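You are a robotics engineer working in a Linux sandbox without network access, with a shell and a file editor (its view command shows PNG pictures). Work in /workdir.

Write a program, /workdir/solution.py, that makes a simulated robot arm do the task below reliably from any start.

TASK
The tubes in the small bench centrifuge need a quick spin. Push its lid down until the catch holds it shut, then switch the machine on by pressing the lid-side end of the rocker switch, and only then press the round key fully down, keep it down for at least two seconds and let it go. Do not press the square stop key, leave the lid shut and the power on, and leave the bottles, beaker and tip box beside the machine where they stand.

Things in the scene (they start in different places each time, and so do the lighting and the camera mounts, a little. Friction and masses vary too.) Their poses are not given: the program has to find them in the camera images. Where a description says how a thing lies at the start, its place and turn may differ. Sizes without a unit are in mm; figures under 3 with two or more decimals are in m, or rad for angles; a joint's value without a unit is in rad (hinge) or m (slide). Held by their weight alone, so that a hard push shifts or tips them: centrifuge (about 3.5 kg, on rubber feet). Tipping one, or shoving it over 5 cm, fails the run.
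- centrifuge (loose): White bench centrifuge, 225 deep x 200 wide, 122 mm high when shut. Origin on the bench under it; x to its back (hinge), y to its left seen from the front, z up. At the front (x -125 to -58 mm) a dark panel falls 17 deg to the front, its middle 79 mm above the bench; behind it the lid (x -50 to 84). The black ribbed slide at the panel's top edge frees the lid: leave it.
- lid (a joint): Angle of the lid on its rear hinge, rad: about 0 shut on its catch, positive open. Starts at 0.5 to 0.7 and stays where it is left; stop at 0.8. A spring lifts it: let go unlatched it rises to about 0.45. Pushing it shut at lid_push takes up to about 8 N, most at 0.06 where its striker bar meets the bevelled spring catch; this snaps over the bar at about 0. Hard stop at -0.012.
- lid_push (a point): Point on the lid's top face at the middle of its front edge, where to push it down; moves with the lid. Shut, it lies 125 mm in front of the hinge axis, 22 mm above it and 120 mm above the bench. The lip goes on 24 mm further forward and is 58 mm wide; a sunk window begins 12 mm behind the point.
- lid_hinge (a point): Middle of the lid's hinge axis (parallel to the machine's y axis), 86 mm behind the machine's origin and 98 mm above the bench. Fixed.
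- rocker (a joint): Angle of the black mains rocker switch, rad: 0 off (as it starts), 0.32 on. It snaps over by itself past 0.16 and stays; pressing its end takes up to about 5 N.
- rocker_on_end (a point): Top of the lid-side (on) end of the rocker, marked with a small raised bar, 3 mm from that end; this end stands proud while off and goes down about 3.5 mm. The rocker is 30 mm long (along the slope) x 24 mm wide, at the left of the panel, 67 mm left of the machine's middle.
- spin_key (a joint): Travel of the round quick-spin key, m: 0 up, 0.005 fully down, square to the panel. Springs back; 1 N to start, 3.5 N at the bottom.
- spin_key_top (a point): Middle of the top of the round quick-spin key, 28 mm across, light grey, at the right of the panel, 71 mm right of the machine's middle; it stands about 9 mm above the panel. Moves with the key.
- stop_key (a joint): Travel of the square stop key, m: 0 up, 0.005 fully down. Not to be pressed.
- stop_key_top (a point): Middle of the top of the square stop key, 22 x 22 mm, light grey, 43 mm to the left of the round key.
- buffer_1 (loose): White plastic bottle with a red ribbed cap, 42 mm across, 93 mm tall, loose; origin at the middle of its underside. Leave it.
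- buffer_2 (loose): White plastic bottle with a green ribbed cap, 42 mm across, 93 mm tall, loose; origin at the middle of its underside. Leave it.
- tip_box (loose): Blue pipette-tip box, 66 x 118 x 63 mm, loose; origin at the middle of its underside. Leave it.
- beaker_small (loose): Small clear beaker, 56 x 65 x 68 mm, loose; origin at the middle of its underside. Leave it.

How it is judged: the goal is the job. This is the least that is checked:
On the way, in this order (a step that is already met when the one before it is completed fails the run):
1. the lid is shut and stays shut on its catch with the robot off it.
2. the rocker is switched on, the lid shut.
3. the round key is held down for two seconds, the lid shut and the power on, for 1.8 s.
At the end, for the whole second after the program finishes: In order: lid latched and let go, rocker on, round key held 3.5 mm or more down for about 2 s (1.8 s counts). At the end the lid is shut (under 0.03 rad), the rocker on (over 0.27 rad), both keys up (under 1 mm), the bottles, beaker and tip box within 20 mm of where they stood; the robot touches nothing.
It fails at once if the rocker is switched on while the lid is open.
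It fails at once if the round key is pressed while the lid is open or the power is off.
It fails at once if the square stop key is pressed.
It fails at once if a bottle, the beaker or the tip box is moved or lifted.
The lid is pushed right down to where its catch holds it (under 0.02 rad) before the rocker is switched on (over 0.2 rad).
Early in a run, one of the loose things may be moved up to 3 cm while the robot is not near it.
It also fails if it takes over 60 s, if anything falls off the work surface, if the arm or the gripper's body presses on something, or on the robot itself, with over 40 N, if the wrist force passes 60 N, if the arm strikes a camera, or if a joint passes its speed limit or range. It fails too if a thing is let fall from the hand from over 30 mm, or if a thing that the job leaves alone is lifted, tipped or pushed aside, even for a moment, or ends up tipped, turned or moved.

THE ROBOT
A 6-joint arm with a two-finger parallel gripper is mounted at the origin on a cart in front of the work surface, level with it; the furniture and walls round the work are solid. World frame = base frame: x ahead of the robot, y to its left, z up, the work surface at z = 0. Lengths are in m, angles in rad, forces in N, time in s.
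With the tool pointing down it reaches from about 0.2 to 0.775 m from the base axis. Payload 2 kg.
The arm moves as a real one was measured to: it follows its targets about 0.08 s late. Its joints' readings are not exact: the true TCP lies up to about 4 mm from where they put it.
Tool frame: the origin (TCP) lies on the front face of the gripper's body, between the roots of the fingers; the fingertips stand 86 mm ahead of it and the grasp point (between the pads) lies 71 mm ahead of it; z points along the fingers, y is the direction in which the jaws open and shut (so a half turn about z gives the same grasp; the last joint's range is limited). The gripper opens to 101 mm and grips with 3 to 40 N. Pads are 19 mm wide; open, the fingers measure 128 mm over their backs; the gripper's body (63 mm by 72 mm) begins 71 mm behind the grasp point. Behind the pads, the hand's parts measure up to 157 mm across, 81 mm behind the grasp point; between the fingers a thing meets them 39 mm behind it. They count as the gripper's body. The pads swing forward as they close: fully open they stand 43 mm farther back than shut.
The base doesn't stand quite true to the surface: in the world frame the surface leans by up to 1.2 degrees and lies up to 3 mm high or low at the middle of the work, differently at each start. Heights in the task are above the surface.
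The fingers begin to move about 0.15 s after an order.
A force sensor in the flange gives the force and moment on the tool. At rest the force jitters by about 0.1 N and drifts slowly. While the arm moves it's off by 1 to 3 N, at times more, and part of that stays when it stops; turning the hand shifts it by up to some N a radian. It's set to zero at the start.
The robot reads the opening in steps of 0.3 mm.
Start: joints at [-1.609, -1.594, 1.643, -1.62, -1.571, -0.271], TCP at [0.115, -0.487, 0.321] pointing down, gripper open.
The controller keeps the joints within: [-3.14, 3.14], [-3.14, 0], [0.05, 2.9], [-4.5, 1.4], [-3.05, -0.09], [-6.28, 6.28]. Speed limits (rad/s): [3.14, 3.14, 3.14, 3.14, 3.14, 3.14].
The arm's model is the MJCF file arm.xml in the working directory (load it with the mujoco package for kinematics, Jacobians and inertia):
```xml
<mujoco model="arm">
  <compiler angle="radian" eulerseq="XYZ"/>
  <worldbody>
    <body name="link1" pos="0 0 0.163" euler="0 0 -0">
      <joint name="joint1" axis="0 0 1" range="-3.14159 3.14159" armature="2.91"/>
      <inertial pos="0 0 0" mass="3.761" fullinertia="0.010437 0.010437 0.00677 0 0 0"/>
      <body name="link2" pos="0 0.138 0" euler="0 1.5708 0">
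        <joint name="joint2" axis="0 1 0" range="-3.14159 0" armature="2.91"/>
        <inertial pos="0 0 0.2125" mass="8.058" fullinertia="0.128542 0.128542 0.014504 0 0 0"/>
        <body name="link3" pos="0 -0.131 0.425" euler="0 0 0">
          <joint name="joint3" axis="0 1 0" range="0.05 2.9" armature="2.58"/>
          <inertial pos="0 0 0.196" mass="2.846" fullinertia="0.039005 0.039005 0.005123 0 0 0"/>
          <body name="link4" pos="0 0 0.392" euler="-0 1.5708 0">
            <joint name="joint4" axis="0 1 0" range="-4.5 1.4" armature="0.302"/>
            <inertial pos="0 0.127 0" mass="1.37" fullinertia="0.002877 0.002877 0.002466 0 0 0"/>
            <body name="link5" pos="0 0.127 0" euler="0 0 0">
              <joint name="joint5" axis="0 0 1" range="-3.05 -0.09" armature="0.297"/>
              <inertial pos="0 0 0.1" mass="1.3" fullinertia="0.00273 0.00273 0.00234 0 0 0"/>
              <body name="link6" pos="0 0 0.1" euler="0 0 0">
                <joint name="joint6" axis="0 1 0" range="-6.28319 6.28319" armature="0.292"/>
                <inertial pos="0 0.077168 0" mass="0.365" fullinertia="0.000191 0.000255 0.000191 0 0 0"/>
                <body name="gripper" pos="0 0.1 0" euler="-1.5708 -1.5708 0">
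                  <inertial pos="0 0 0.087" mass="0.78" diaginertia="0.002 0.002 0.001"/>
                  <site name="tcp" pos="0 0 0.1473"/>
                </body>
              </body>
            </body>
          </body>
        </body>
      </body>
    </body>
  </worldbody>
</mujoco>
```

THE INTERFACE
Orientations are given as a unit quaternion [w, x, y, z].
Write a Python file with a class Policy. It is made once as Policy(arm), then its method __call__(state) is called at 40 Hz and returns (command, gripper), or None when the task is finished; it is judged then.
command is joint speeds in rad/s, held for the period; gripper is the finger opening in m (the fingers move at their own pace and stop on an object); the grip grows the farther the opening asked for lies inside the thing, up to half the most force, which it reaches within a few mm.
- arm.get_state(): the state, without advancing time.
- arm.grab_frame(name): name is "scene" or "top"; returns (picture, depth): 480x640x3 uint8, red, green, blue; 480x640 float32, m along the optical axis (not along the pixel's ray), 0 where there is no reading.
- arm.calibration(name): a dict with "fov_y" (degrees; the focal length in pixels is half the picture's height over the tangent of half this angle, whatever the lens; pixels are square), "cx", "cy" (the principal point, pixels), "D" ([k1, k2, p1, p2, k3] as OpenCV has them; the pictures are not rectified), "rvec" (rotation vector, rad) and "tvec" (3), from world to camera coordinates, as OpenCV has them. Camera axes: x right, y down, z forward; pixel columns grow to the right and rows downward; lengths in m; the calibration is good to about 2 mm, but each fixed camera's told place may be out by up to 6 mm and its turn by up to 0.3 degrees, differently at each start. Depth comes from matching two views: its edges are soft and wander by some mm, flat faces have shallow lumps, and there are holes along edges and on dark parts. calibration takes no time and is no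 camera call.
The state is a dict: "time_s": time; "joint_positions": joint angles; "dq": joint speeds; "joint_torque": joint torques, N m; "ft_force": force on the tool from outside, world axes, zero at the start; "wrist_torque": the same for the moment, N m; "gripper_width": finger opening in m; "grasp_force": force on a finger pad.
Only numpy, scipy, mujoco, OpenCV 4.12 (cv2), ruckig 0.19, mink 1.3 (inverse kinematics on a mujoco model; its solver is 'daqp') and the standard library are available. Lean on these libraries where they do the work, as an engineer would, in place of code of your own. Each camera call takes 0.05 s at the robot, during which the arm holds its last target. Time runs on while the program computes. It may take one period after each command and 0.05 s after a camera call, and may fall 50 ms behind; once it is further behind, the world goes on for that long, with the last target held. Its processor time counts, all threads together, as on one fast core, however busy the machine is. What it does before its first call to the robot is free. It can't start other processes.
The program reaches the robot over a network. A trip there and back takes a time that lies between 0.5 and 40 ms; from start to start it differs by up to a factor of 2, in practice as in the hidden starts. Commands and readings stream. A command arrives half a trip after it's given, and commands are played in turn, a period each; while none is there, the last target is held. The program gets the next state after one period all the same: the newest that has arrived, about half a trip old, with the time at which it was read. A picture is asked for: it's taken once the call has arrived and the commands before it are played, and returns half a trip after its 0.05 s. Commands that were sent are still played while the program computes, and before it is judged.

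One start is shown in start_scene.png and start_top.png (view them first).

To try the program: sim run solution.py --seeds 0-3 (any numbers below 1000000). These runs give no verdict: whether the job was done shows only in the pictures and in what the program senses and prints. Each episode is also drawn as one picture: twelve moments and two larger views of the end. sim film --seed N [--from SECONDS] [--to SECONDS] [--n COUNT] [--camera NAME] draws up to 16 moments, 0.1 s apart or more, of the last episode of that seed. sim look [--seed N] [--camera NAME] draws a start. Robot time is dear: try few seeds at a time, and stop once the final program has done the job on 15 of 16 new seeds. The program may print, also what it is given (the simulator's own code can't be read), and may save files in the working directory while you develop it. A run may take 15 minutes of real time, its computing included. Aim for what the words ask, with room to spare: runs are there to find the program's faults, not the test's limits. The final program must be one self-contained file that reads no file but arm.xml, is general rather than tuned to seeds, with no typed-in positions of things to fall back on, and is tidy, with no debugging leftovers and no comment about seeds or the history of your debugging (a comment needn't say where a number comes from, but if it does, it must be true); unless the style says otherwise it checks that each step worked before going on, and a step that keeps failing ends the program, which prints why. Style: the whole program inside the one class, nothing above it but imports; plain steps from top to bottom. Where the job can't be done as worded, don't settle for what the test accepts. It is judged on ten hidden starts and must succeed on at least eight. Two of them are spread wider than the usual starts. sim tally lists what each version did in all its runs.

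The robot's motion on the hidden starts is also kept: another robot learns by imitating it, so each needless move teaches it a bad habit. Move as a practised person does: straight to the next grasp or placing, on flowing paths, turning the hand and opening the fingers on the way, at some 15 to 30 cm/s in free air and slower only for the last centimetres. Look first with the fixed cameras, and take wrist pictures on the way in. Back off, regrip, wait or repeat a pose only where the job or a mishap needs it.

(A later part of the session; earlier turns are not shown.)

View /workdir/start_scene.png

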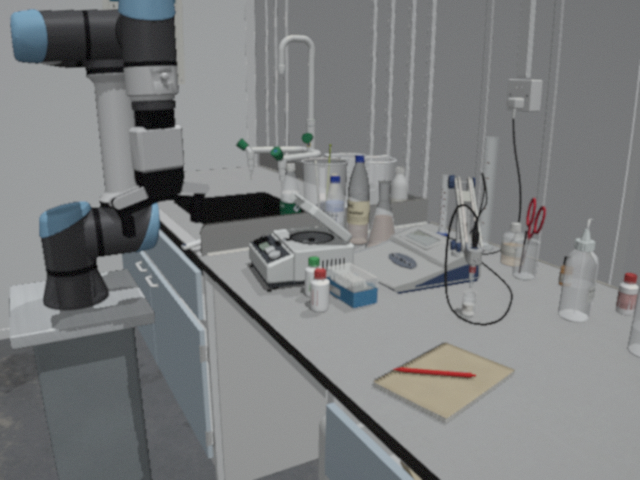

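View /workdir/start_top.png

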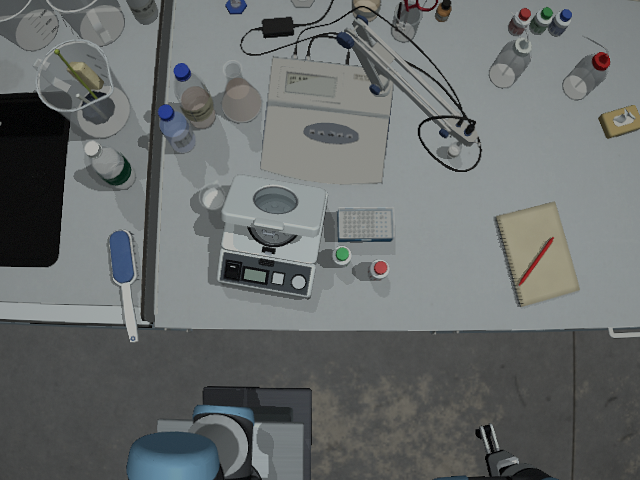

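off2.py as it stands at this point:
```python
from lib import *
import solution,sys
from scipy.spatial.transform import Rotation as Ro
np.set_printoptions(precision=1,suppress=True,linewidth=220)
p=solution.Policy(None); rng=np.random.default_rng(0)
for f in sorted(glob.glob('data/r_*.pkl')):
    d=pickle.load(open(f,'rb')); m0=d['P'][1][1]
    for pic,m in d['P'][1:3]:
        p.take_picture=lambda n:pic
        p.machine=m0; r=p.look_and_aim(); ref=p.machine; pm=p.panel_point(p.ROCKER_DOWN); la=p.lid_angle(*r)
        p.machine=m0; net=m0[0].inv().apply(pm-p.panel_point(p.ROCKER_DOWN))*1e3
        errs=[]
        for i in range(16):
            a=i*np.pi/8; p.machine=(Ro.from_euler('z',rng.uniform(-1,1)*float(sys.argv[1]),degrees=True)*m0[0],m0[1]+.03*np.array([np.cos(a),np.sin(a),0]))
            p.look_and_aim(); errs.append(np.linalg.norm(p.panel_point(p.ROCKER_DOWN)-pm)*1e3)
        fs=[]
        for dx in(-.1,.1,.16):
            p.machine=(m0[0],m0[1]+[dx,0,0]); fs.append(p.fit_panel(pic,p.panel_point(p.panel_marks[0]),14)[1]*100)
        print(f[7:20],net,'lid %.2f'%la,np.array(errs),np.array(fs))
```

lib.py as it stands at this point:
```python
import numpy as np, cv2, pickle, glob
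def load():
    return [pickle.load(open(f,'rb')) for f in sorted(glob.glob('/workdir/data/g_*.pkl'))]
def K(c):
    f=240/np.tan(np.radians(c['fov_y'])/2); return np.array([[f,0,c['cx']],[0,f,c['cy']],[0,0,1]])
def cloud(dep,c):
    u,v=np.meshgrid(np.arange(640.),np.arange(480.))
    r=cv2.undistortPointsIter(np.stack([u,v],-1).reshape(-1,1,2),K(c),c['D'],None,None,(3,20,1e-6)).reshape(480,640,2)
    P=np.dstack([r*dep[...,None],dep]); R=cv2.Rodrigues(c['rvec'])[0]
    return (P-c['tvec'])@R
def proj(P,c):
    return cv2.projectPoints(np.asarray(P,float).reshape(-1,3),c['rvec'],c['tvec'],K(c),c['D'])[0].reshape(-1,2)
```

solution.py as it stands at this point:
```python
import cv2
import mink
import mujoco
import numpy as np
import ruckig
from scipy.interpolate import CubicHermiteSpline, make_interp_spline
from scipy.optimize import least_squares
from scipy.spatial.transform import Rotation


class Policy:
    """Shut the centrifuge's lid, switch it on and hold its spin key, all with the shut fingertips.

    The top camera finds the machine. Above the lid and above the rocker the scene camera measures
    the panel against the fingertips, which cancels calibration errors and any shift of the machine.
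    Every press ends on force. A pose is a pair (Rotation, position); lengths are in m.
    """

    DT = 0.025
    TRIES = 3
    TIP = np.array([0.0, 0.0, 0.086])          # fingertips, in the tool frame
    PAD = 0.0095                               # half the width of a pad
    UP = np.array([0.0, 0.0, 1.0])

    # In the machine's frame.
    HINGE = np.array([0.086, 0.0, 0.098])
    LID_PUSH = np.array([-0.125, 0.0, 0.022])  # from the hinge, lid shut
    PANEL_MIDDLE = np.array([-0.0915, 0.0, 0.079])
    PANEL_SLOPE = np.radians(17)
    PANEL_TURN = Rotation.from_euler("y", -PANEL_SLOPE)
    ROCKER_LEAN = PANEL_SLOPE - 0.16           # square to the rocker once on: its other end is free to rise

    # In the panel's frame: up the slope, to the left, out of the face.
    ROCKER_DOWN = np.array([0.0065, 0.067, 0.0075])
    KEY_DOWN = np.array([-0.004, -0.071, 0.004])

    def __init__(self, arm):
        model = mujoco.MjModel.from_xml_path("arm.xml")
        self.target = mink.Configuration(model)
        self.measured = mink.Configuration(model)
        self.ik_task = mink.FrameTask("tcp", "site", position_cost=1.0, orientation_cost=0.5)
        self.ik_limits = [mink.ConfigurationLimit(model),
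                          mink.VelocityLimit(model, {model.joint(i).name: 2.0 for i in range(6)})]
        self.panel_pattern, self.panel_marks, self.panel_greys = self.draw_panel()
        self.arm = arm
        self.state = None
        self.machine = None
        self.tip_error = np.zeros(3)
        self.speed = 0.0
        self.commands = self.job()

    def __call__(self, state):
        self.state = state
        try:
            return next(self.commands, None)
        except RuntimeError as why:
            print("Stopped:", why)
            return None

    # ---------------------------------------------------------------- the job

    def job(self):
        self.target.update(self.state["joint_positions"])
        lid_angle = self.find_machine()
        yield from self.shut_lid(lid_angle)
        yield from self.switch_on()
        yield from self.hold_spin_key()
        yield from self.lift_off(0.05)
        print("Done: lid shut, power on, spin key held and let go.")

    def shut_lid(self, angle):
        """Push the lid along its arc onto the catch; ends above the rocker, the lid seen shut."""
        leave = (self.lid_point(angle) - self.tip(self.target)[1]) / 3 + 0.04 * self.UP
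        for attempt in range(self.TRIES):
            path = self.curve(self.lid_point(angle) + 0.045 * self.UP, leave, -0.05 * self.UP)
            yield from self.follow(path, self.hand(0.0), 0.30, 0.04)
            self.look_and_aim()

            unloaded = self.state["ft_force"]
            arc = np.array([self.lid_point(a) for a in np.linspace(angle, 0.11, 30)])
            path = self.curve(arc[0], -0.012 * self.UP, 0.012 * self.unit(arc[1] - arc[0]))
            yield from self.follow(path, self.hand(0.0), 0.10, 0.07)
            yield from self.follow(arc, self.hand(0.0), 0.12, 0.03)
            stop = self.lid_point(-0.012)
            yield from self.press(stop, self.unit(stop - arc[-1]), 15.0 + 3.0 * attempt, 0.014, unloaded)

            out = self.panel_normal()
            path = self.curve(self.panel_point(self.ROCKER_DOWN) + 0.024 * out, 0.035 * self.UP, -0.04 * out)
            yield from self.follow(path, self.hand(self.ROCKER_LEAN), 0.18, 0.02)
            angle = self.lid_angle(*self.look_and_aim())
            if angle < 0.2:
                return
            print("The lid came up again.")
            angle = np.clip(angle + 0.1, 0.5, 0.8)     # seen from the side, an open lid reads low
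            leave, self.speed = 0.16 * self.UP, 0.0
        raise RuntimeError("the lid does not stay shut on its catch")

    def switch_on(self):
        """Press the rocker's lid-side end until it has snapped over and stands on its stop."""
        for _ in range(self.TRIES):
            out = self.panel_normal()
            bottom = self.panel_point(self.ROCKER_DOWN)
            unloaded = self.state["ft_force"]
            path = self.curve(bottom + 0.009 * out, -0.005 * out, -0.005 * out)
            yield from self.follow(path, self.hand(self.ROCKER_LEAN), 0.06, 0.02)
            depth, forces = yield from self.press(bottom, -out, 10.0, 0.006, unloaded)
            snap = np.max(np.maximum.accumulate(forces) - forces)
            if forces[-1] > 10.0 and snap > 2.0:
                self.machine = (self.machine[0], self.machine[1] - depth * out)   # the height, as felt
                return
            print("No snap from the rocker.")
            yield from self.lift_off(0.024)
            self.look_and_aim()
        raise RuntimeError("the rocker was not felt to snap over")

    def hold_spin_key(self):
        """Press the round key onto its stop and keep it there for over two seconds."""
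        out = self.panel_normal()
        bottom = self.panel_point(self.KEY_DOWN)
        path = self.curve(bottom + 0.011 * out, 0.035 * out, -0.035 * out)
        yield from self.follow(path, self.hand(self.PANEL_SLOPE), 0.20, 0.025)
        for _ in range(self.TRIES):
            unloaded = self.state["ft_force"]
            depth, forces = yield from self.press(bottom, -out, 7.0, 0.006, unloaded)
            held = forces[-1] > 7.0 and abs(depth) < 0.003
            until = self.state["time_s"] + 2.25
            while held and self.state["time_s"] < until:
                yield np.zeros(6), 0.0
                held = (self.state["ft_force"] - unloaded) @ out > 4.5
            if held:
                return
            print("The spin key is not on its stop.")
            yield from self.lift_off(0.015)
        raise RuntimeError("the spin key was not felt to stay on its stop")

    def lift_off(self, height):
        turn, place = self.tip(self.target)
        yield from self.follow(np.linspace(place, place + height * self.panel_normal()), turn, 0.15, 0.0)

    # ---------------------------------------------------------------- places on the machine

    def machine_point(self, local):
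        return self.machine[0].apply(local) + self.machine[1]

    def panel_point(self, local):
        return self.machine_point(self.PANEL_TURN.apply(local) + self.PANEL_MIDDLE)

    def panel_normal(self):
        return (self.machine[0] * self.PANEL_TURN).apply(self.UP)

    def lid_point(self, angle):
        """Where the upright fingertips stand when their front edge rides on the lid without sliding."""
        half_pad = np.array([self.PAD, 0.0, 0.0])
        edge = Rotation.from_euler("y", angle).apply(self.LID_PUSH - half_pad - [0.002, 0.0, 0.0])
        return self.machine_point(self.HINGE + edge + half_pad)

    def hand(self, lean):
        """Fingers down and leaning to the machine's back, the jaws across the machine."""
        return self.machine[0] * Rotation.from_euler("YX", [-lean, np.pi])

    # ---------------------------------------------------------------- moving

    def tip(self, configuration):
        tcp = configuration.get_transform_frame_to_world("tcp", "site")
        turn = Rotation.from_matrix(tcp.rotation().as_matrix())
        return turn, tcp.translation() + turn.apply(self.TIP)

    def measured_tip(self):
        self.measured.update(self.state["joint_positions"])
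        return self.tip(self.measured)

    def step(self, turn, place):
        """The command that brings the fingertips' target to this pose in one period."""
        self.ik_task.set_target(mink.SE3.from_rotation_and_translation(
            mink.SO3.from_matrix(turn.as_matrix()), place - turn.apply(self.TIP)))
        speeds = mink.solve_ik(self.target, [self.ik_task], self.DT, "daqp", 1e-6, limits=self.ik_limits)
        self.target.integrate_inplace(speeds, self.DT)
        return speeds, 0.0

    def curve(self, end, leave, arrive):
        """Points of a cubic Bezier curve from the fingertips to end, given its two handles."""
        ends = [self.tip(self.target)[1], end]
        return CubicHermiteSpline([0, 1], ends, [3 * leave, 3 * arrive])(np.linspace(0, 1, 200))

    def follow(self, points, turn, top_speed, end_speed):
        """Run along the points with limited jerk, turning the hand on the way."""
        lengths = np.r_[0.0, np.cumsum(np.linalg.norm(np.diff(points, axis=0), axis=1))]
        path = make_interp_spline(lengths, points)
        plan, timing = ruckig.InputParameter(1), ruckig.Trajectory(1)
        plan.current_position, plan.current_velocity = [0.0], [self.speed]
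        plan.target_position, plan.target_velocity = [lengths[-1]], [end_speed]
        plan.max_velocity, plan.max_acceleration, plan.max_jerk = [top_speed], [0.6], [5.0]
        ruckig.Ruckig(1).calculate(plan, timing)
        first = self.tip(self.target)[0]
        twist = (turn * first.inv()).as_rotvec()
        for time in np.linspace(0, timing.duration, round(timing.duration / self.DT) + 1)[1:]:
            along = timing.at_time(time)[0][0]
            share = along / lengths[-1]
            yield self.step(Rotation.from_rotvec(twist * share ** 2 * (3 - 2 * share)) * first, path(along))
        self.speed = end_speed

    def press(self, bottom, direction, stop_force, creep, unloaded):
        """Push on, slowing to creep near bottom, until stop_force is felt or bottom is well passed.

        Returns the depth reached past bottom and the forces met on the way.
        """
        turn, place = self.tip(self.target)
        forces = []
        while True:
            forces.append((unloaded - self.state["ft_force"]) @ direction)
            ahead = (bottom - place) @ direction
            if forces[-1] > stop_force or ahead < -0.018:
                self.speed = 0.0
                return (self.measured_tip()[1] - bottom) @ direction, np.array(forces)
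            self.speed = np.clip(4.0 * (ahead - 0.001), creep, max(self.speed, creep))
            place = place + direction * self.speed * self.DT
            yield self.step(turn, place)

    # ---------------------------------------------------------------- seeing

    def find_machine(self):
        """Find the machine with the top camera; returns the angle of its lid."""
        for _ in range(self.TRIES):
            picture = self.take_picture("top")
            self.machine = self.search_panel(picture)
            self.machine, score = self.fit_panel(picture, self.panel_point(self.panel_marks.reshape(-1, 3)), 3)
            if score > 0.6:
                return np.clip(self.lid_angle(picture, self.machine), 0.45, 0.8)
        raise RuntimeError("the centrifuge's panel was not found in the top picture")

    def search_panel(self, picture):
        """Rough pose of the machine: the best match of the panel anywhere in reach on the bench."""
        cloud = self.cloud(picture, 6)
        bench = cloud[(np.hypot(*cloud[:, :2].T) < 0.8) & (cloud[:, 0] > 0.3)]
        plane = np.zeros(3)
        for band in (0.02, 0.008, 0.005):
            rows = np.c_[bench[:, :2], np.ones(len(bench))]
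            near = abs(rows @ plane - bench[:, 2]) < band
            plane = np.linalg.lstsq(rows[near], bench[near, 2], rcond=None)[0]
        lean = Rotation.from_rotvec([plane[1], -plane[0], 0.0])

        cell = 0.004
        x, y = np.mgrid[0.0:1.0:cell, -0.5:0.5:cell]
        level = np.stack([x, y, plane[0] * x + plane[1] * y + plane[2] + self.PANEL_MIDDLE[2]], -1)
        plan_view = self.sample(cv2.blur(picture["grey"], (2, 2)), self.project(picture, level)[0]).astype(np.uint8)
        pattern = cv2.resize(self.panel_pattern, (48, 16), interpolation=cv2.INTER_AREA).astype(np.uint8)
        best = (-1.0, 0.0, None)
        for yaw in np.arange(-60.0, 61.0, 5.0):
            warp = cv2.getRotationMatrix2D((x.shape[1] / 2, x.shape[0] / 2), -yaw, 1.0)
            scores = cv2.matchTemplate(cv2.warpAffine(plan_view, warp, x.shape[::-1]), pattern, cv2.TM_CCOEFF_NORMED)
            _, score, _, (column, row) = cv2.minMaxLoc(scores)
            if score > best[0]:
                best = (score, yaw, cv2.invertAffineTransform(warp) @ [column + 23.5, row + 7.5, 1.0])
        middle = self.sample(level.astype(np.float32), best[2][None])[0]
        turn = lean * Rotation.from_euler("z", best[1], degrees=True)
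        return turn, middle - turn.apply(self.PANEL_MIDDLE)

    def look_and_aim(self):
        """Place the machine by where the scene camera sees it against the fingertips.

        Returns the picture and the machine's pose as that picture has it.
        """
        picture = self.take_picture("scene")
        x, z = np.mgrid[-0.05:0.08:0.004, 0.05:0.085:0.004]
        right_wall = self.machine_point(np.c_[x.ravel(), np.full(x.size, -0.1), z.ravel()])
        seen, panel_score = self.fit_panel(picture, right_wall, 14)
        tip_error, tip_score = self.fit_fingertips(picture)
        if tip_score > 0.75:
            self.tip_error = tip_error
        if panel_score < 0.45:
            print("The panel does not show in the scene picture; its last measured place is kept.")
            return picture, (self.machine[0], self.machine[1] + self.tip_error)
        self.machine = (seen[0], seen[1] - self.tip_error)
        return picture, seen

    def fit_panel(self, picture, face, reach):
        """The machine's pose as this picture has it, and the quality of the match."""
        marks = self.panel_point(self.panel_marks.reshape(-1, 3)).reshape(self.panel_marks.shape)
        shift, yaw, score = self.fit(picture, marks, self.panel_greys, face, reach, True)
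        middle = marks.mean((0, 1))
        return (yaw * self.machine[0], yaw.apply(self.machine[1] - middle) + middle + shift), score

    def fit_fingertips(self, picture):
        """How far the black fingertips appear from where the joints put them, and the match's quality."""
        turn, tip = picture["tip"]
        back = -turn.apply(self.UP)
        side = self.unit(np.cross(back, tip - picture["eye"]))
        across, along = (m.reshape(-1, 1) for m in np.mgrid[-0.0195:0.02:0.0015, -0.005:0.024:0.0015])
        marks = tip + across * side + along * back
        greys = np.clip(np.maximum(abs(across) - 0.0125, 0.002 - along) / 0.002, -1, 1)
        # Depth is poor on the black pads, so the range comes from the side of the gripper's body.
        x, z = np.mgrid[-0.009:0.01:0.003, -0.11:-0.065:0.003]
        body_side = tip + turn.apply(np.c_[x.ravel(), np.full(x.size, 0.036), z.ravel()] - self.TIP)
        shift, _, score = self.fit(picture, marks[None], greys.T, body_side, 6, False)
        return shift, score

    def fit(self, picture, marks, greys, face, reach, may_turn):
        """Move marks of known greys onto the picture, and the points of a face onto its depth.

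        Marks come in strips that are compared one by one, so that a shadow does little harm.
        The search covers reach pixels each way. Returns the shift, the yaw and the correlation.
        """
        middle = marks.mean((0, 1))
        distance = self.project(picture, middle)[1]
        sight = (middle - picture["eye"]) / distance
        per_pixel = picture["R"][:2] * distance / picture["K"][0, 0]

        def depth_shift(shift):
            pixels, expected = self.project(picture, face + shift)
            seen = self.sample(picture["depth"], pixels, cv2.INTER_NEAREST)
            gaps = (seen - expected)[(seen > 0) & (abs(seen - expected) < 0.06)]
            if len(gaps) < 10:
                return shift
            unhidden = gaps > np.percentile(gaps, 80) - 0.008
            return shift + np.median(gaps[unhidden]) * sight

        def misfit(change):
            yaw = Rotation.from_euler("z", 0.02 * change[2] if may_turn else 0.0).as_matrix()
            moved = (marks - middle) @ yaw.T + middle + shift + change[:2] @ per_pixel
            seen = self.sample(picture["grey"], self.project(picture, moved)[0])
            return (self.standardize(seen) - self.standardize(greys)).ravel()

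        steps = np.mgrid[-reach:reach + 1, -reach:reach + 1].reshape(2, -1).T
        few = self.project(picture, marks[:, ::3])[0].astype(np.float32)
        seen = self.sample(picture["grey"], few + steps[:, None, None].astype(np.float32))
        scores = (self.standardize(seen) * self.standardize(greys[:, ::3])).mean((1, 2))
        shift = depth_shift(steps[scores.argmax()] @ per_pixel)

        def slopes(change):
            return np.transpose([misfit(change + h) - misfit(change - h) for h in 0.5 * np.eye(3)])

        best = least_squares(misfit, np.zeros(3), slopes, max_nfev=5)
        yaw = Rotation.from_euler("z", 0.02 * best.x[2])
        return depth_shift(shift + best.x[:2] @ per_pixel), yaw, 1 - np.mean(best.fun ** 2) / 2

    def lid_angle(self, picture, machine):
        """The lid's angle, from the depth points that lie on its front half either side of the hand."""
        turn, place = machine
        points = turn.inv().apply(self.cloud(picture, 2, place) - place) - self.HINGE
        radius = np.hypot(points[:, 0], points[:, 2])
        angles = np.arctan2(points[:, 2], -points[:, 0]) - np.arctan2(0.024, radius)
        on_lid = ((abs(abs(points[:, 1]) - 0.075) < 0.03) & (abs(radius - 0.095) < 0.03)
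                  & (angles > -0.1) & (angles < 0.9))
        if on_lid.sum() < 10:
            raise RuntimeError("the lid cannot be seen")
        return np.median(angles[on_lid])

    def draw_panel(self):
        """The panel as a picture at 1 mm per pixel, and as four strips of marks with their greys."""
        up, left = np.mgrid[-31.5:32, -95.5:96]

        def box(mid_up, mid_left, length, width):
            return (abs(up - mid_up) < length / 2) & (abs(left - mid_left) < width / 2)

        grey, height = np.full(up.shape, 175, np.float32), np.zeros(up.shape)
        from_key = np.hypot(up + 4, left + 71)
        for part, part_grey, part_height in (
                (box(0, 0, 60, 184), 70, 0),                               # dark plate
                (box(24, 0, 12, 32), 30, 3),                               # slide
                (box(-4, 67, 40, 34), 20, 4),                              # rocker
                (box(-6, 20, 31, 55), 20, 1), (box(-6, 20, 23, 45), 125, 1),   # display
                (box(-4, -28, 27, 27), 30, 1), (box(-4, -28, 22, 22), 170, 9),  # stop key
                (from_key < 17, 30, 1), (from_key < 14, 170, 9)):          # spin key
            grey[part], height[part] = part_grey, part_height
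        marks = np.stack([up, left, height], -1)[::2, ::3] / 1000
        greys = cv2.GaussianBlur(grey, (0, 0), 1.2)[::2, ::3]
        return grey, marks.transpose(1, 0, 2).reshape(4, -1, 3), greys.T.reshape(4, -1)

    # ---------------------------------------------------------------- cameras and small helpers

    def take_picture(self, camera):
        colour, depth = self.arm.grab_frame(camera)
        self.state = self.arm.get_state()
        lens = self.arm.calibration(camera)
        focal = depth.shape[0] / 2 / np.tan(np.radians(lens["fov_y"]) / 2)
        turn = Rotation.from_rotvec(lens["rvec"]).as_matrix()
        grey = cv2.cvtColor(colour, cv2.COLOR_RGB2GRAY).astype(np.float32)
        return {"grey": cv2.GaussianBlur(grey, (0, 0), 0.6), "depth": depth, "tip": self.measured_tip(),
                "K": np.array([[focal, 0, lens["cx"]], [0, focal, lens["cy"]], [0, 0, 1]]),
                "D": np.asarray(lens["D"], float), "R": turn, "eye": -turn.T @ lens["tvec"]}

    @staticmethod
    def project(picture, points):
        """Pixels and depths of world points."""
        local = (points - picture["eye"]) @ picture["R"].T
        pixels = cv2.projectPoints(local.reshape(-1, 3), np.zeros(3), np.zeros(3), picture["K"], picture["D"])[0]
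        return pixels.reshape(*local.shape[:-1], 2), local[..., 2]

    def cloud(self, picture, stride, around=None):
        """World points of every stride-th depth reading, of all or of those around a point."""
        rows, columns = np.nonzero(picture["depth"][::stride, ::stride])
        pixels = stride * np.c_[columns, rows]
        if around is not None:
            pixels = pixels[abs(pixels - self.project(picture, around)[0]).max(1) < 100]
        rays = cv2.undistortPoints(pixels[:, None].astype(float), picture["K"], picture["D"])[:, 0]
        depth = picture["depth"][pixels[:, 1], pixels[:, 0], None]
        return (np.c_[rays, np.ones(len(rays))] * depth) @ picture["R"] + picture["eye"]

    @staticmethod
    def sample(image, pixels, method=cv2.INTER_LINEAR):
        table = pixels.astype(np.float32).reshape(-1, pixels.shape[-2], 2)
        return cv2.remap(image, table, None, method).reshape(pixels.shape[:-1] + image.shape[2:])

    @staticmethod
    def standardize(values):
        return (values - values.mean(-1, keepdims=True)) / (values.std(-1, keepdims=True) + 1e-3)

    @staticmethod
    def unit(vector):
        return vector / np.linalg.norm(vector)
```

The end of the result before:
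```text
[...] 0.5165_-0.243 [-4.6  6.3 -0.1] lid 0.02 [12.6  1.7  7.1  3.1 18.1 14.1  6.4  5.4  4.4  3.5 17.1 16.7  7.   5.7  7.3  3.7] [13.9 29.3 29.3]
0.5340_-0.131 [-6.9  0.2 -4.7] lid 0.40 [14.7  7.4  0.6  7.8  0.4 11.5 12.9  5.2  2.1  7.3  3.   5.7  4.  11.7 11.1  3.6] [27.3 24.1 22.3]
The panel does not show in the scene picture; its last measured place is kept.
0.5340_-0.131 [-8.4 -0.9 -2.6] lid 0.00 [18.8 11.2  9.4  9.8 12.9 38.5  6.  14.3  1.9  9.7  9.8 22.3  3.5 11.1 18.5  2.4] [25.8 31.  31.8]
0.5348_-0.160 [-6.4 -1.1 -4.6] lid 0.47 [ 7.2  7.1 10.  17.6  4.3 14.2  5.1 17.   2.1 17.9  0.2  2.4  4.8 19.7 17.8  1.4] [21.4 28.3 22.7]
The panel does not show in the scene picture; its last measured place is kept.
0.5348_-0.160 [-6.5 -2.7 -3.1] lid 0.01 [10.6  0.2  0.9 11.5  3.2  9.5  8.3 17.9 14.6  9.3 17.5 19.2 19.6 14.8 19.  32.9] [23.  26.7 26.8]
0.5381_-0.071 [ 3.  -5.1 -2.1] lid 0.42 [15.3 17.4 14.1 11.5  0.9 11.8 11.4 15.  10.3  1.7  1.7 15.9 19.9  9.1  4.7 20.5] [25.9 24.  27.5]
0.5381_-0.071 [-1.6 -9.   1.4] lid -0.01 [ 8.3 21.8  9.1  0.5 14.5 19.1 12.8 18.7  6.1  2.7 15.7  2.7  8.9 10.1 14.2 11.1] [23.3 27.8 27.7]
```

```bash
cd /workdir; python - <<'E'
s=open('solution.py').read()
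def rep(a,b):
    global s
    assert s.count(a)==1,(a,s.count(a)); s=s.replace(a,b)
a=s.index("    def fit(self"); b=s.index("    def lid_angle")
s=s[:a]+'''    def fit(self, picture, marks, greys, face, reach, least_yaw):
        """Move marks of known greys onto the picture, and the points of a face onto its depth.

        Marks come in strips that are compared one by one, so that a shadow does little harm.
        The search covers reach pixels each way, and a yaw under least_yaw is taken as none.
        Returns the shift, the yaw about the marks' middle and the correlation.
        """
        middle = marks.mean((0, 1))
        distance = self.project(picture, middle)[1]
        sight = (middle - picture["eye"]) / distance
        per_pixel = picture["R"][:2] * distance / picture["K"][0, 0]
        per_step = 0.02
        wanted = self.standardize(greys)

        def moved(points, change):
            yaw = Rotation.from_euler("z", per_step * change[2]).as_matrix()
            return (points - middle) @ yaw.T + middle + change[:2] @ per_pixel + farther * sight

        def misfit(change):
            seen = self.sample(picture["grey"], self.project(picture, moved(marks, change))[0])
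            return (self.standardize(seen) - wanted).ravel()

        def slopes(change):
            return np.transpose([misfit(change + h) - misfit(change - h) for h in 0.5 * np.eye(3)])

        steps = np.mgrid[-reach:reach + 1, -reach:reach + 1].reshape(2, -1).T
        few = self.project(picture, marks[:, ::3])[0]
        seen = self.sample(picture["grey"], few + steps[:, None, None])
        best_step = steps[(self.standardize(seen) * wanted[:, ::3]).mean((1, 2)).argmax()]

        farther = 0.0
        best = least_squares(misfit, np.r_[best_step, 0.0], slopes, max_nfev=12, ftol=1e-3)
        change = best.x * [1, 1, abs(per_step * best.x[2]) >= least_yaw]

        for _ in range(2):
            pixels, expected = self.project(picture, moved(face, change))
            gaps = self.sample(picture["depth"], pixels, cv2.INTER_NEAREST) - expected
            gaps = gaps[abs(gaps) < 0.06]
            if len(gaps) >= 10:
                farther += np.median(gaps[gaps > np.percentile(gaps, 80) - 0.008])   # nearer things hide it
        yaw = Rotation.from_euler("z", per_step * change[2])
        return moved(middle, change) - middle, yaw, 1 - np.mean(best.fun ** 2) / 2

'''+s[b:]
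rep("+ change[:2] @ per_pixel + farther * sight","+ change[:2] @ per_pixel * (1 + farther / distance) + farther * sight") if 0 else None
rep("face, reach):","face, reach, least_yaw):")
rep("face, reach, True)","face, reach, least_yaw)")
rep("body_side, 6, False)","body_side, 6, np.inf)")
rep("right_wall, 14)","right_wall, 14, 0.045)")
rep('''            self.machine, score = self.fit_panel(picture, self.panel_point(self.panel_marks.reshape(-1, 3)), 3)
''','''            face = self.panel_point(self.panel_marks.reshape(-1, 3))
            self.machine, score = self.fit_panel(picture, face, 3, 0.0)
''')
rep("np.mgrid[-0.05:0.08:0.004, 0.05:0.085:0.004]","np.mgrid[-0.105:0.05:0.004, 0.035:0.066:0.004]")
open('solution.py','w').write(s)
E
sed -i 's/\[0\]),14)/[0]),14,0.)/' off2.py; python off2.py 0;python off2.py 8
```

```text
0.5165_-0.243 [-1.4  4.7 -3. ] lid 0.55 [0.1 0.3 0.3 0.2 0.2 0.2 0.  0.3 0.6 0.6 0.4 0.3 0.5 0.6 0.5 0.2] [26.4 27.  25.5]
0.5165_-0.243 [-3.   6.2 -0.6] lid 0.02 [0.2 0.4 0.4 0.3 0.2 0.1 0.1 0.4 0.5 0.5 0.3 0.3 0.5 0.6 0.4 0.2] [15.1 29.3 28.5]
0.5340_-0.131 [-6.9 -0.1 -4.6] lid 0.40 [0.4 0.5 0.4 0.3 0.5 0.6 0.3 0.1 0.2 0.4 0.3 0.2 0.1 0.2 0.1 0.3] [27.7 27.3 22.3]
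0.5340_-0.131 [-7.2 -0.2 -3.4] lid 0.01 [0.6 0.5 0.5 0.2 0.8 0.7 0.3 0.1 0.2 0.5 0.3 0.2 0.1 0.1 0.  0.4] [25.8 31.7 31.4]
0.5348_-0.160 [-6.4 -1.  -3.9] lid 0.47 [0.6 0.8 0.7 0.4 0.1 0.1 0.2 0.1 0.3 0.4 0.2 0.3 0.4 0.4 0.2 0.3] [21.4 31.  22.3]
0.5348_-0.160 [-7.  -2.5 -3.4] lid 0.01 [0.4 0.6 0.6 0.6 0.6 0.5 0.1 0.2 0.5 0.4 0.3 0.1 0.2 0.2 0.2 0.2] [23.5 26.7 26.9]
0.5381_-0.071 [ 2.9 -4.9 -2.2] lid 0.42 [0.3 0.3 0.2 0.2 0.4 0.4 0.3 0.1 0.2 0.4 0.4 0.2 0.2 0.2 0.2 0.1] [25.9 24.2 28.1]
0.5381_-0.071 [ 0.7 -7.2  0.1] lid -0.00 [0.3 0.4 0.2 0.2 0.3 0.4 0.2 0.  0.6 0.8 0.9 0.2 0.2 0.2 0.1 0.1] [23.3 27.8 27. ]
0.5165_-0.243 [-1.4  4.7 -3. ] lid 0.55 [2.8 5.9 1.9 2.  2.5 2.7 2.6 2.8 2.8 3.3 3.9 3.5 4.7 3.7 4.3 2.9] [26.4 27.  25.5]
0.5165_-0.243 [-3.   6.2 -0.6] lid 0.02 [1.1 1.6 2.3 1.9 1.8 1.5 4.1 3.6 3.2 2.6 0.4 0.7 0.4 2.9 3.9 3. ] [15.1 29.3 28.5]
0.5340_-0.131 [-6.9 -0.1 -4.6] lid 0.40 [1.3 1.2 1.1 0.7 0.8 0.3 0.4 3.3 2.  0.3 2.7 3.5 2.6 0.3 0.5 3.2] [27.7 27.3 22.3]
0.5340_-0.131 [-7.2 -0.2 -3.4] lid 0.01 [1.6 1.9 1.9 1.1 1.4 1.4 0.5 0.5 1.2 1.3 0.8 0.6 2.7 0.6 1.  1.9] [25.8 31.7 31.4]
0.5348_-0.160 [-6.4 -1.  -3.9] lid 0.47 [1.2 4.  1.6 1.2 0.8 0.4 3.  0.3 1.2 0.2 0.2 2.  2.4 0.9 0.5 0.7] [21.4 31.  22.3]
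The panel does not show in the scene picture; its last measured place is kept.
0.5348_-0.160 [-7.  -2.5 -3.4] lid 0.01 [ 0.7  0.6  1.2  0.8  2.4  1.   1.1  1.   1.2  1.2  1.4  1.8  1.5  2.   1.8 33.5] [23.5 26.7 26.9]
0.5381_-0.071 [ 2.9 -4.9 -2.2] lid 0.42 [0.8 0.8 0.9 0.8 0.8 0.4 0.2 0.2 0.3 1.4 1.  1.2 0.6 0.9 2.9 0.6] [25.9 24.2 28.1]
0.5381_-0.071 [ 0.7 -7.2  0.1] lid -0.00 [5.7 3.6 6.5 0.4 3.2 2.  2.5 2.5 1.8 1.  1.2 2.  1.3 1.5 1.6 2.6] [23.3 27.8 27. ]
```

```bash
cd /workdir; cat > fault.txt <<'E'

_B2 = Policy
class Policy(_B2):
    n=0
    def find_machine(s):
        a=super().find_machine(); s.machine=(Rotation.from_euler('z',.07)*s.machine[0], s.machine[1]+[.022,-.02,0]); return a
    def press(s,b,d,F,c,u):
        s.n+=1
        if s.n in (1,): F=4.5
        if s.n==3:
            t,p=s.tip(s.target); o=(s.machine[0]*s.PANEL_TURN).apply([-.021,0,0]); s.speed=0
            yield from s.follow(np.linspace(p,p+o),t,.05,0); b=b+o
        if s.n==5: F=2.
        return (yield from super().press(b,d,F,c,u))
E
cat solution.py wrap.txt fault.txt > dbgf.py; sim run dbgf.py --seeds 20; cat solution.py wrap.txt > dbg.py; rm data/r_*; sim run dbg.py --seeds 10-15
```

```text
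seed 20: ran (24.59 s, 0.14 s of it while the program computed)
  peaks (forces smoothed over 0.04 s; joint_speed as a share of its limit): {'wrist_N': 20.07, 'joint_speed': 0.36}
  printed:
    TOP [ 511.3 -161.4    3. ] yaw -0.6 lid 0.62
    AIM t=2.49 [ 2.4  6.6 -7.8] dyaw -0.3 panel 0.72 tip 0.94 lid 0.48 cpu 0.033 [ 1.4 -2.5  6.9]
    PRESS t=3.94 depth -20.2 F 4.7 snap 0.0
    AIM t=5.04 [ 0.1  8.  -4.7] dyaw -0.3 panel 0.71 tip 0.97 lid 0.39 cpu 0.034 [ 2.9 -4.4  4.3]
    The lid came up again.
    AIM t=6.39 [-1.8  3.8 -6.8] dyaw -0.3 panel 0.71 tip 0.94 lid 0.37 cpu 0.029 [5.2 0.2 6. ]
    PRESS t=8.79 depth 3.7 F 18.5 snap 3.8
    AIM t=9.87 [ 0.   8.  -4.5] dyaw -0.3 panel 0.71 tip 0.97 lid 0.01 cpu 0.038 [ 3.4 -3.6  3.8]
    PRESS t=12.22 depth -1.6 F 10.4 snap 0.7
    No snap from the rocker.
    AIM t=12.82 [-1.5  5.5 -1.5] dyaw -0.3 panel 0.71 tip 0.96 lid 0.02 cpu 0.030 [ 4.5 -2.2  1.1]
    PRESS t=14.92 depth 3.3 F 11.3 snap 3.0
    PRESS t=16.74 depth -2.2 F 2.1 snap 0.7
    The spin key is not on its stop.
    PRESS t=20.34 depth 1.6 F 9.2 snap 0.8
    Done: lid shut, power on, spin key held and let go.
seed 20 drawn, picture: /workdir/pics/film_15_20.png
1 run
seed 10: ran (14.02 s, 0.09 s of it while the program computed)
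  peaks (forces smoothed over 0.04 s; joint_speed as a share of its limit): {'wrist_N': 18.45, 'joint_speed': 0.21}
  printed:
    TOP [ 539.9 -182.8   -0.6] yaw -10.9 lid 0.66
    AIM t=2.52 [-0.3 -1.1 -2.1] dyaw 0.0 panel 0.66 tip 0.96 lid 0.58 cpu 0.038 [3.7 0.3 9.3]
    PRESS t=4.99 depth 2.7 F 15.3 snap 5.7
    AIM t=6.07 [-2.2 -0.9  0.7] dyaw 0.0 panel 0.71 tip 0.96 lid 0.01 cpu 0.033 [5.  0.3 7.1]
    PRESS t=7.52 depth 1.0 F 11.0 snap 6.0
    PRESS t=9.77 depth 0.3 F 9.0 snap 0.4
    Done: lid shut, power on, spin key held and let go.
seed 11: ran (13.98 s, 0.08 s of it while the program computed)
  peaks (forces smoothed over 0.04 s; joint_speed as a share of its limit): {'wrist_N': 18.54, 'joint_speed': 0.22}
  printed:
    TOP [ 524.9 -160.6   -3.4] yaw -19.4 lid 0.54
    AIM t=2.48 [ 5.5  2.3 -2.7] dyaw 0.0 panel 0.67 tip 0.96 lid 0.51 cpu 0.032 [-2.5  2.6 -1.3]
    PRESS t=4.86 depth 3.6 F 15.1 snap 5.3
    AIM t=5.93 [ 4.7  2.  -0.7] dyaw 0.0 panel 0.67 tip 0.94 lid 0.00 cpu 0.031 [-1.6  2.7 -3.5]
    PRESS t=7.41 depth 1.0 F 12.1 snap 5.0
    PRESS t=9.73 depth 0.8 F 8.8 snap 0.5
    Done: lid shut, power on, spin key held and let go.
seed 12: ran (14.97 s, 0.14 s of it while the program computed)
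  peaks (forces smoothed over 0.04 s; joint_speed as a share of its limit): {'wrist_N': 17.36, 'joint_speed': 0.23}
  printed:
    TOP [547.6 -38.4  -0.4] yaw -12.3 lid 0.68
    AIM t=2.84 [-1.8 -3.5 -3.1] dyaw 0.0 panel 0.68 tip 0.85 lid 0.60 cpu 0.032 [ 1.3 -3.2  0.4]
    PRESS t=5.34 depth 2.9 F 15.0 snap 4.5
    AIM t=6.42 [-3.4 -3.8  2.8] dyaw 0.0 panel 0.69 tip 0.92 lid -0.01 cpu 0.039 [ 3.4 -3.1 -5. ]
    PRESS t=8.47 depth 4.6 F 11.9 snap 6.3
    PRESS t=10.72 depth 0.3 F 8.4 snap 0.4
    Done: lid shut, power on, spin key held and let go.
seed 13: ran (14.95 s, 0.07 s of it while the program computed)
  peaks (forces smoothed over 0.04 s; joint_speed as a share of its limit): {'wrist_N': 18.14, 'joint_speed': 0.23}
  printed:
    TOP [557.7 -46.7   8.4] yaw -12.2 lid 0.64
    AIM t=2.85 [ -4.8  -3.9 -10.8] dyaw 0.0 panel 0.66 tip 0.93 lid 0.54 cpu 0.039 [1.7 2.1 4.2]
    PRESS t=5.42 depth 3.6 F 15.0 snap 4.9
    AIM t=6.50 [-7.1 -4.7 -6.3] dyaw 0.0 panel 0.68 tip 0.89 lid -0.01 cpu 0.034 [ 3.   2.7 -0.1]
    PRESS t=8.38 depth 3.7 F 10.6 snap 5.7
    PRESS t=10.70 depth 0.8 F 8.2 snap 0.8
    Done: lid shut, power on, spin key held and let go.
seed 14: ran (14.22 s, 0.07 s of it while the program computed)
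  peaks (forces smoothed over 0.04 s; joint_speed as a share of its limit): {'wrist_N': 17.72, 'joint_speed': 0.22}
  printed:
    TOP [ 513.1 -134.8    3. ] yaw 6.4 lid 0.66
    AIM t=2.52 [ 0.1 -5.4 -7.6] dyaw 0.0 panel 0.69 tip 0.89 lid 0.49 cpu 0.032 [-2.   2.6  8.6]
    PRESS t=5.02 depth 2.5 F 15.3 snap 4.4
    AIM t=6.09 [-0.8 -5.7 -4.3] dyaw 0.0 panel 0.71 tip 0.96 lid 0.00 cpu 0.035 [-1.1  3.7  5.1]
    PRESS t=7.62 depth 1.5 F 10.6 snap 6.2
    PRESS t=9.97 depth 0.9 F 7.9 snap 0.6
    Done: lid shut, power on, spin key held and let go.
seed 15: ran (13.99 s, 0.07 s of it while the program computed)
  peaks (forces smoothed over 0.04 s; joint_speed as a share of its limit): {'wrist_N': 16.91, 'joint_speed': 0.22}
  printed:
    TOP [550.1 -86.7  -2.2] yaw -11.0 lid 0.69
    AIM t=2.72 [ 1.4 -1.5 -3.3] dyaw 0.0 panel 0.65 tip 0.93 lid 0.56 cpu 0.026 [ 2.5 -2.9  6.2]
    PRESS t=5.14 depth 1.7 F 15.1 snap 5.0
    AIM t=6.22 [-1.3 -2.8 -1.7] dyaw 0.0 panel 0.66 tip 0.96 lid -0.00 cpu 0.031 [ 4.9 -3.1  5.2]
    PRESS t=7.44 depth -0.5 F 11.1 snap 5.1
    PRESS t=9.74 depth 0.6 F 8.7 snap 0.7
    Done: lid shut, power on, spin key held and let go.
seed 10 drawn, picture: /workdir/pics/film_21_10.png
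seed 11 drawn, picture: /workdir/pics/film_21_11.png
seed 12 drawn, picture: /workdir/pics/film_21_12.png
seed 13 drawn, picture: /workdir/pics/film_21_13.png
seed 14 drawn, picture: /workdir/pics/film_21_14.png
seed 15 drawn, picture: /workdir/pics/film_21_15.png
6 run
```

```bash
cd /workdir; cat > v6.py <<'E'
from lib import *
import solution
np.set_printoptions(precision=1,suppress=True,linewidth=250)
p=solution.Policy(None); I=np.full((1000,1600,3),255,np.uint8)
for k,f in enumerate(sorted(glob.glob('data/r_*.pkl'))):
    d=pickle.load(open(f,'rb')); t=np.array([l[0] for l in d['L']]); X=[]
    for l in d['L']: p.state={'joint_positions':l[1]}; X.append(p.measured_tip()[1])
    X=np.array(X); v=np.linalg.norm(np.diff(X,axis=0),axis=1)/np.maximum(np.diff(t),1e-3); col=[(255,0,0),(0,150,0),(0,0,255),(0,0,0),(200,0,200),(0,150,200)][k]
    if k<3: cv2.polylines(I,[np.c_[t[1:]*105,400-v*1200].astype(np.int32)],0,col)
    R,o=d['P'][2][1]; Q=R.inv().apply(X-o)
    cv2.polylines(I,[np.c_[800+Q[:,0]*2000-100,1100-Q[:,2]*2000].astype(np.int32)],0,col)
    cv2.polylines(I,[np.c_[1050-Q[:,1]*2000,1100-Q[:,2]*2000].astype(np.int32)],0,col)
    print('rock',d['PR'][1][1][-32:]); print('key ',d['PR'][2][1][-32:])
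cv2.imwrite('a.png',I)
E
python v6.py; sim film --seed 11 --from 2.4 --to 13.9 --n 12 --camera scene
```

View /workdir/a.png

View /workdir/pics/film_21_12.png

```text
rock [-0.   1.4  2.6  3.9  5.   6.1  2.5  1.1  0.3  0.3  0.7  1.1  1.7  2.4  3.   4.1  0.7  0.2  0.3  0.2  0.3  0.1 -0.1  0.1 -0.1  0.1  0.1  0.7  2.9  5.1  7.9 10.6]
key  [0.1 1.2 1.3 1.6 2.1 1.8 1.9 1.8 1.8 2.1 2.2 2.3 2.5 2.4 2.5 2.8 2.7 2.8 2.8 3.  3.2 3.1 3.2 3.4 3.5 3.4 3.4 3.3 3.1 3.5 4.8 7.9]
rock [ 0.4  0.9  2.6  3.4  5.1  3.7  0.9  0.3  0.5  0.5  1.1  1.3  1.9  2.4  3.2  1.4  0.4  0.2  0.4  0.5  0.9  1.4  0.9  0.3  0.1  0.2  0.5  2.2  4.6  7.   9.5 12.1]
key  [0.2 0.6 1.1 1.5 1.7 1.6 1.7 1.8 1.9 2.2 2.2 2.3 2.3 2.4 2.6 2.5 2.6 2.7 2.9 3.  3.2 2.9 3.  3.  3.  3.2 3.5 3.4 3.5 3.6 5.  8.8]
rock [ 0.4  0.6  2.   3.6  4.9  6.   3.   1.2  0.9  0.7  1.   1.5  1.8  2.4  3.1  4.   0.9  0.1  0.   0.   0.6  1.1  0.6  0.6  0.5  0.5  0.5  1.1  3.3  5.6  8.3 11. ]
key  [0.7 0.6 0.4 1.5 1.7 1.7 2.  2.  1.9 1.9 2.3 2.2 2.  1.8 2.1 2.2 2.4 2.6 2.6 2.5 2.7 2.8 2.9 2.8 2.9 2.8 3.  3.3 3.4 3.6 5.7 9. ]
rock [ 2.6  3.6  4.5  5.   6.1  7.   2.5  1.5  1.2  1.7  2.   2.3  2.9  3.3  4.2  4.4  1.7  1.4  1.1  1.3  1.4  1.7  1.7  0.8  1.   0.9  1.   2.   4.2  7.   9.5 11.9]
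key  [0.5 0.4 0.6 1.4 1.5 1.2 1.1 1.4 1.6 1.5 1.9 1.7 1.8 2.  1.8 2.2 2.4 2.4 2.7 2.7 2.9 2.9 2.7 2.9 3.3 3.1 3.3 3.3 3.5 3.6 4.5 8.4]
rock [-0.1  0.1  0.2 -0.2 -0.1 -0.1 -0.1  0.7  4.1  5.1  2.6  1.8  2.   2.6  3.4  4.   4.8  1.8  0.8  0.6  0.6  0.9  1.3  0.3  0.1  0.2  0.2  1.3  3.7  5.9  8.5 11.1]
key  [0.1 0.  1.  1.2 1.3 1.4 1.5 1.6 1.6 2.2 2.  2.2 2.1 2.5 2.3 2.1 2.3 2.3 2.5 2.3 2.8 2.9 3.  3.1 2.9 2.9 3.2 3.4 2.9 3.2 4.9 8.7]
rock [ 2.2  3.   3.8  4.5  5.2  6.4  3.8  1.8  1.4  1.3  1.5  2.   2.2  2.8  3.4  4.4  2.   1.2  1.2  1.   1.4  1.8  2.2  1.   0.8  0.9  0.7  1.4  3.5  5.9  8.2 10.6]
key  [0.6 0.9 1.5 1.7 1.7 1.7 2.1 2.2 2.3 2.1 2.  2.1 2.3 2.6 2.4 2.7 2.7 2.9 2.9 3.  2.8 3.2 3.4 3.7 3.6 3.7 3.4 3.5 3.6 3.7 4.5 8.2]
picture: /workdir/pics/part_0_11.png
```

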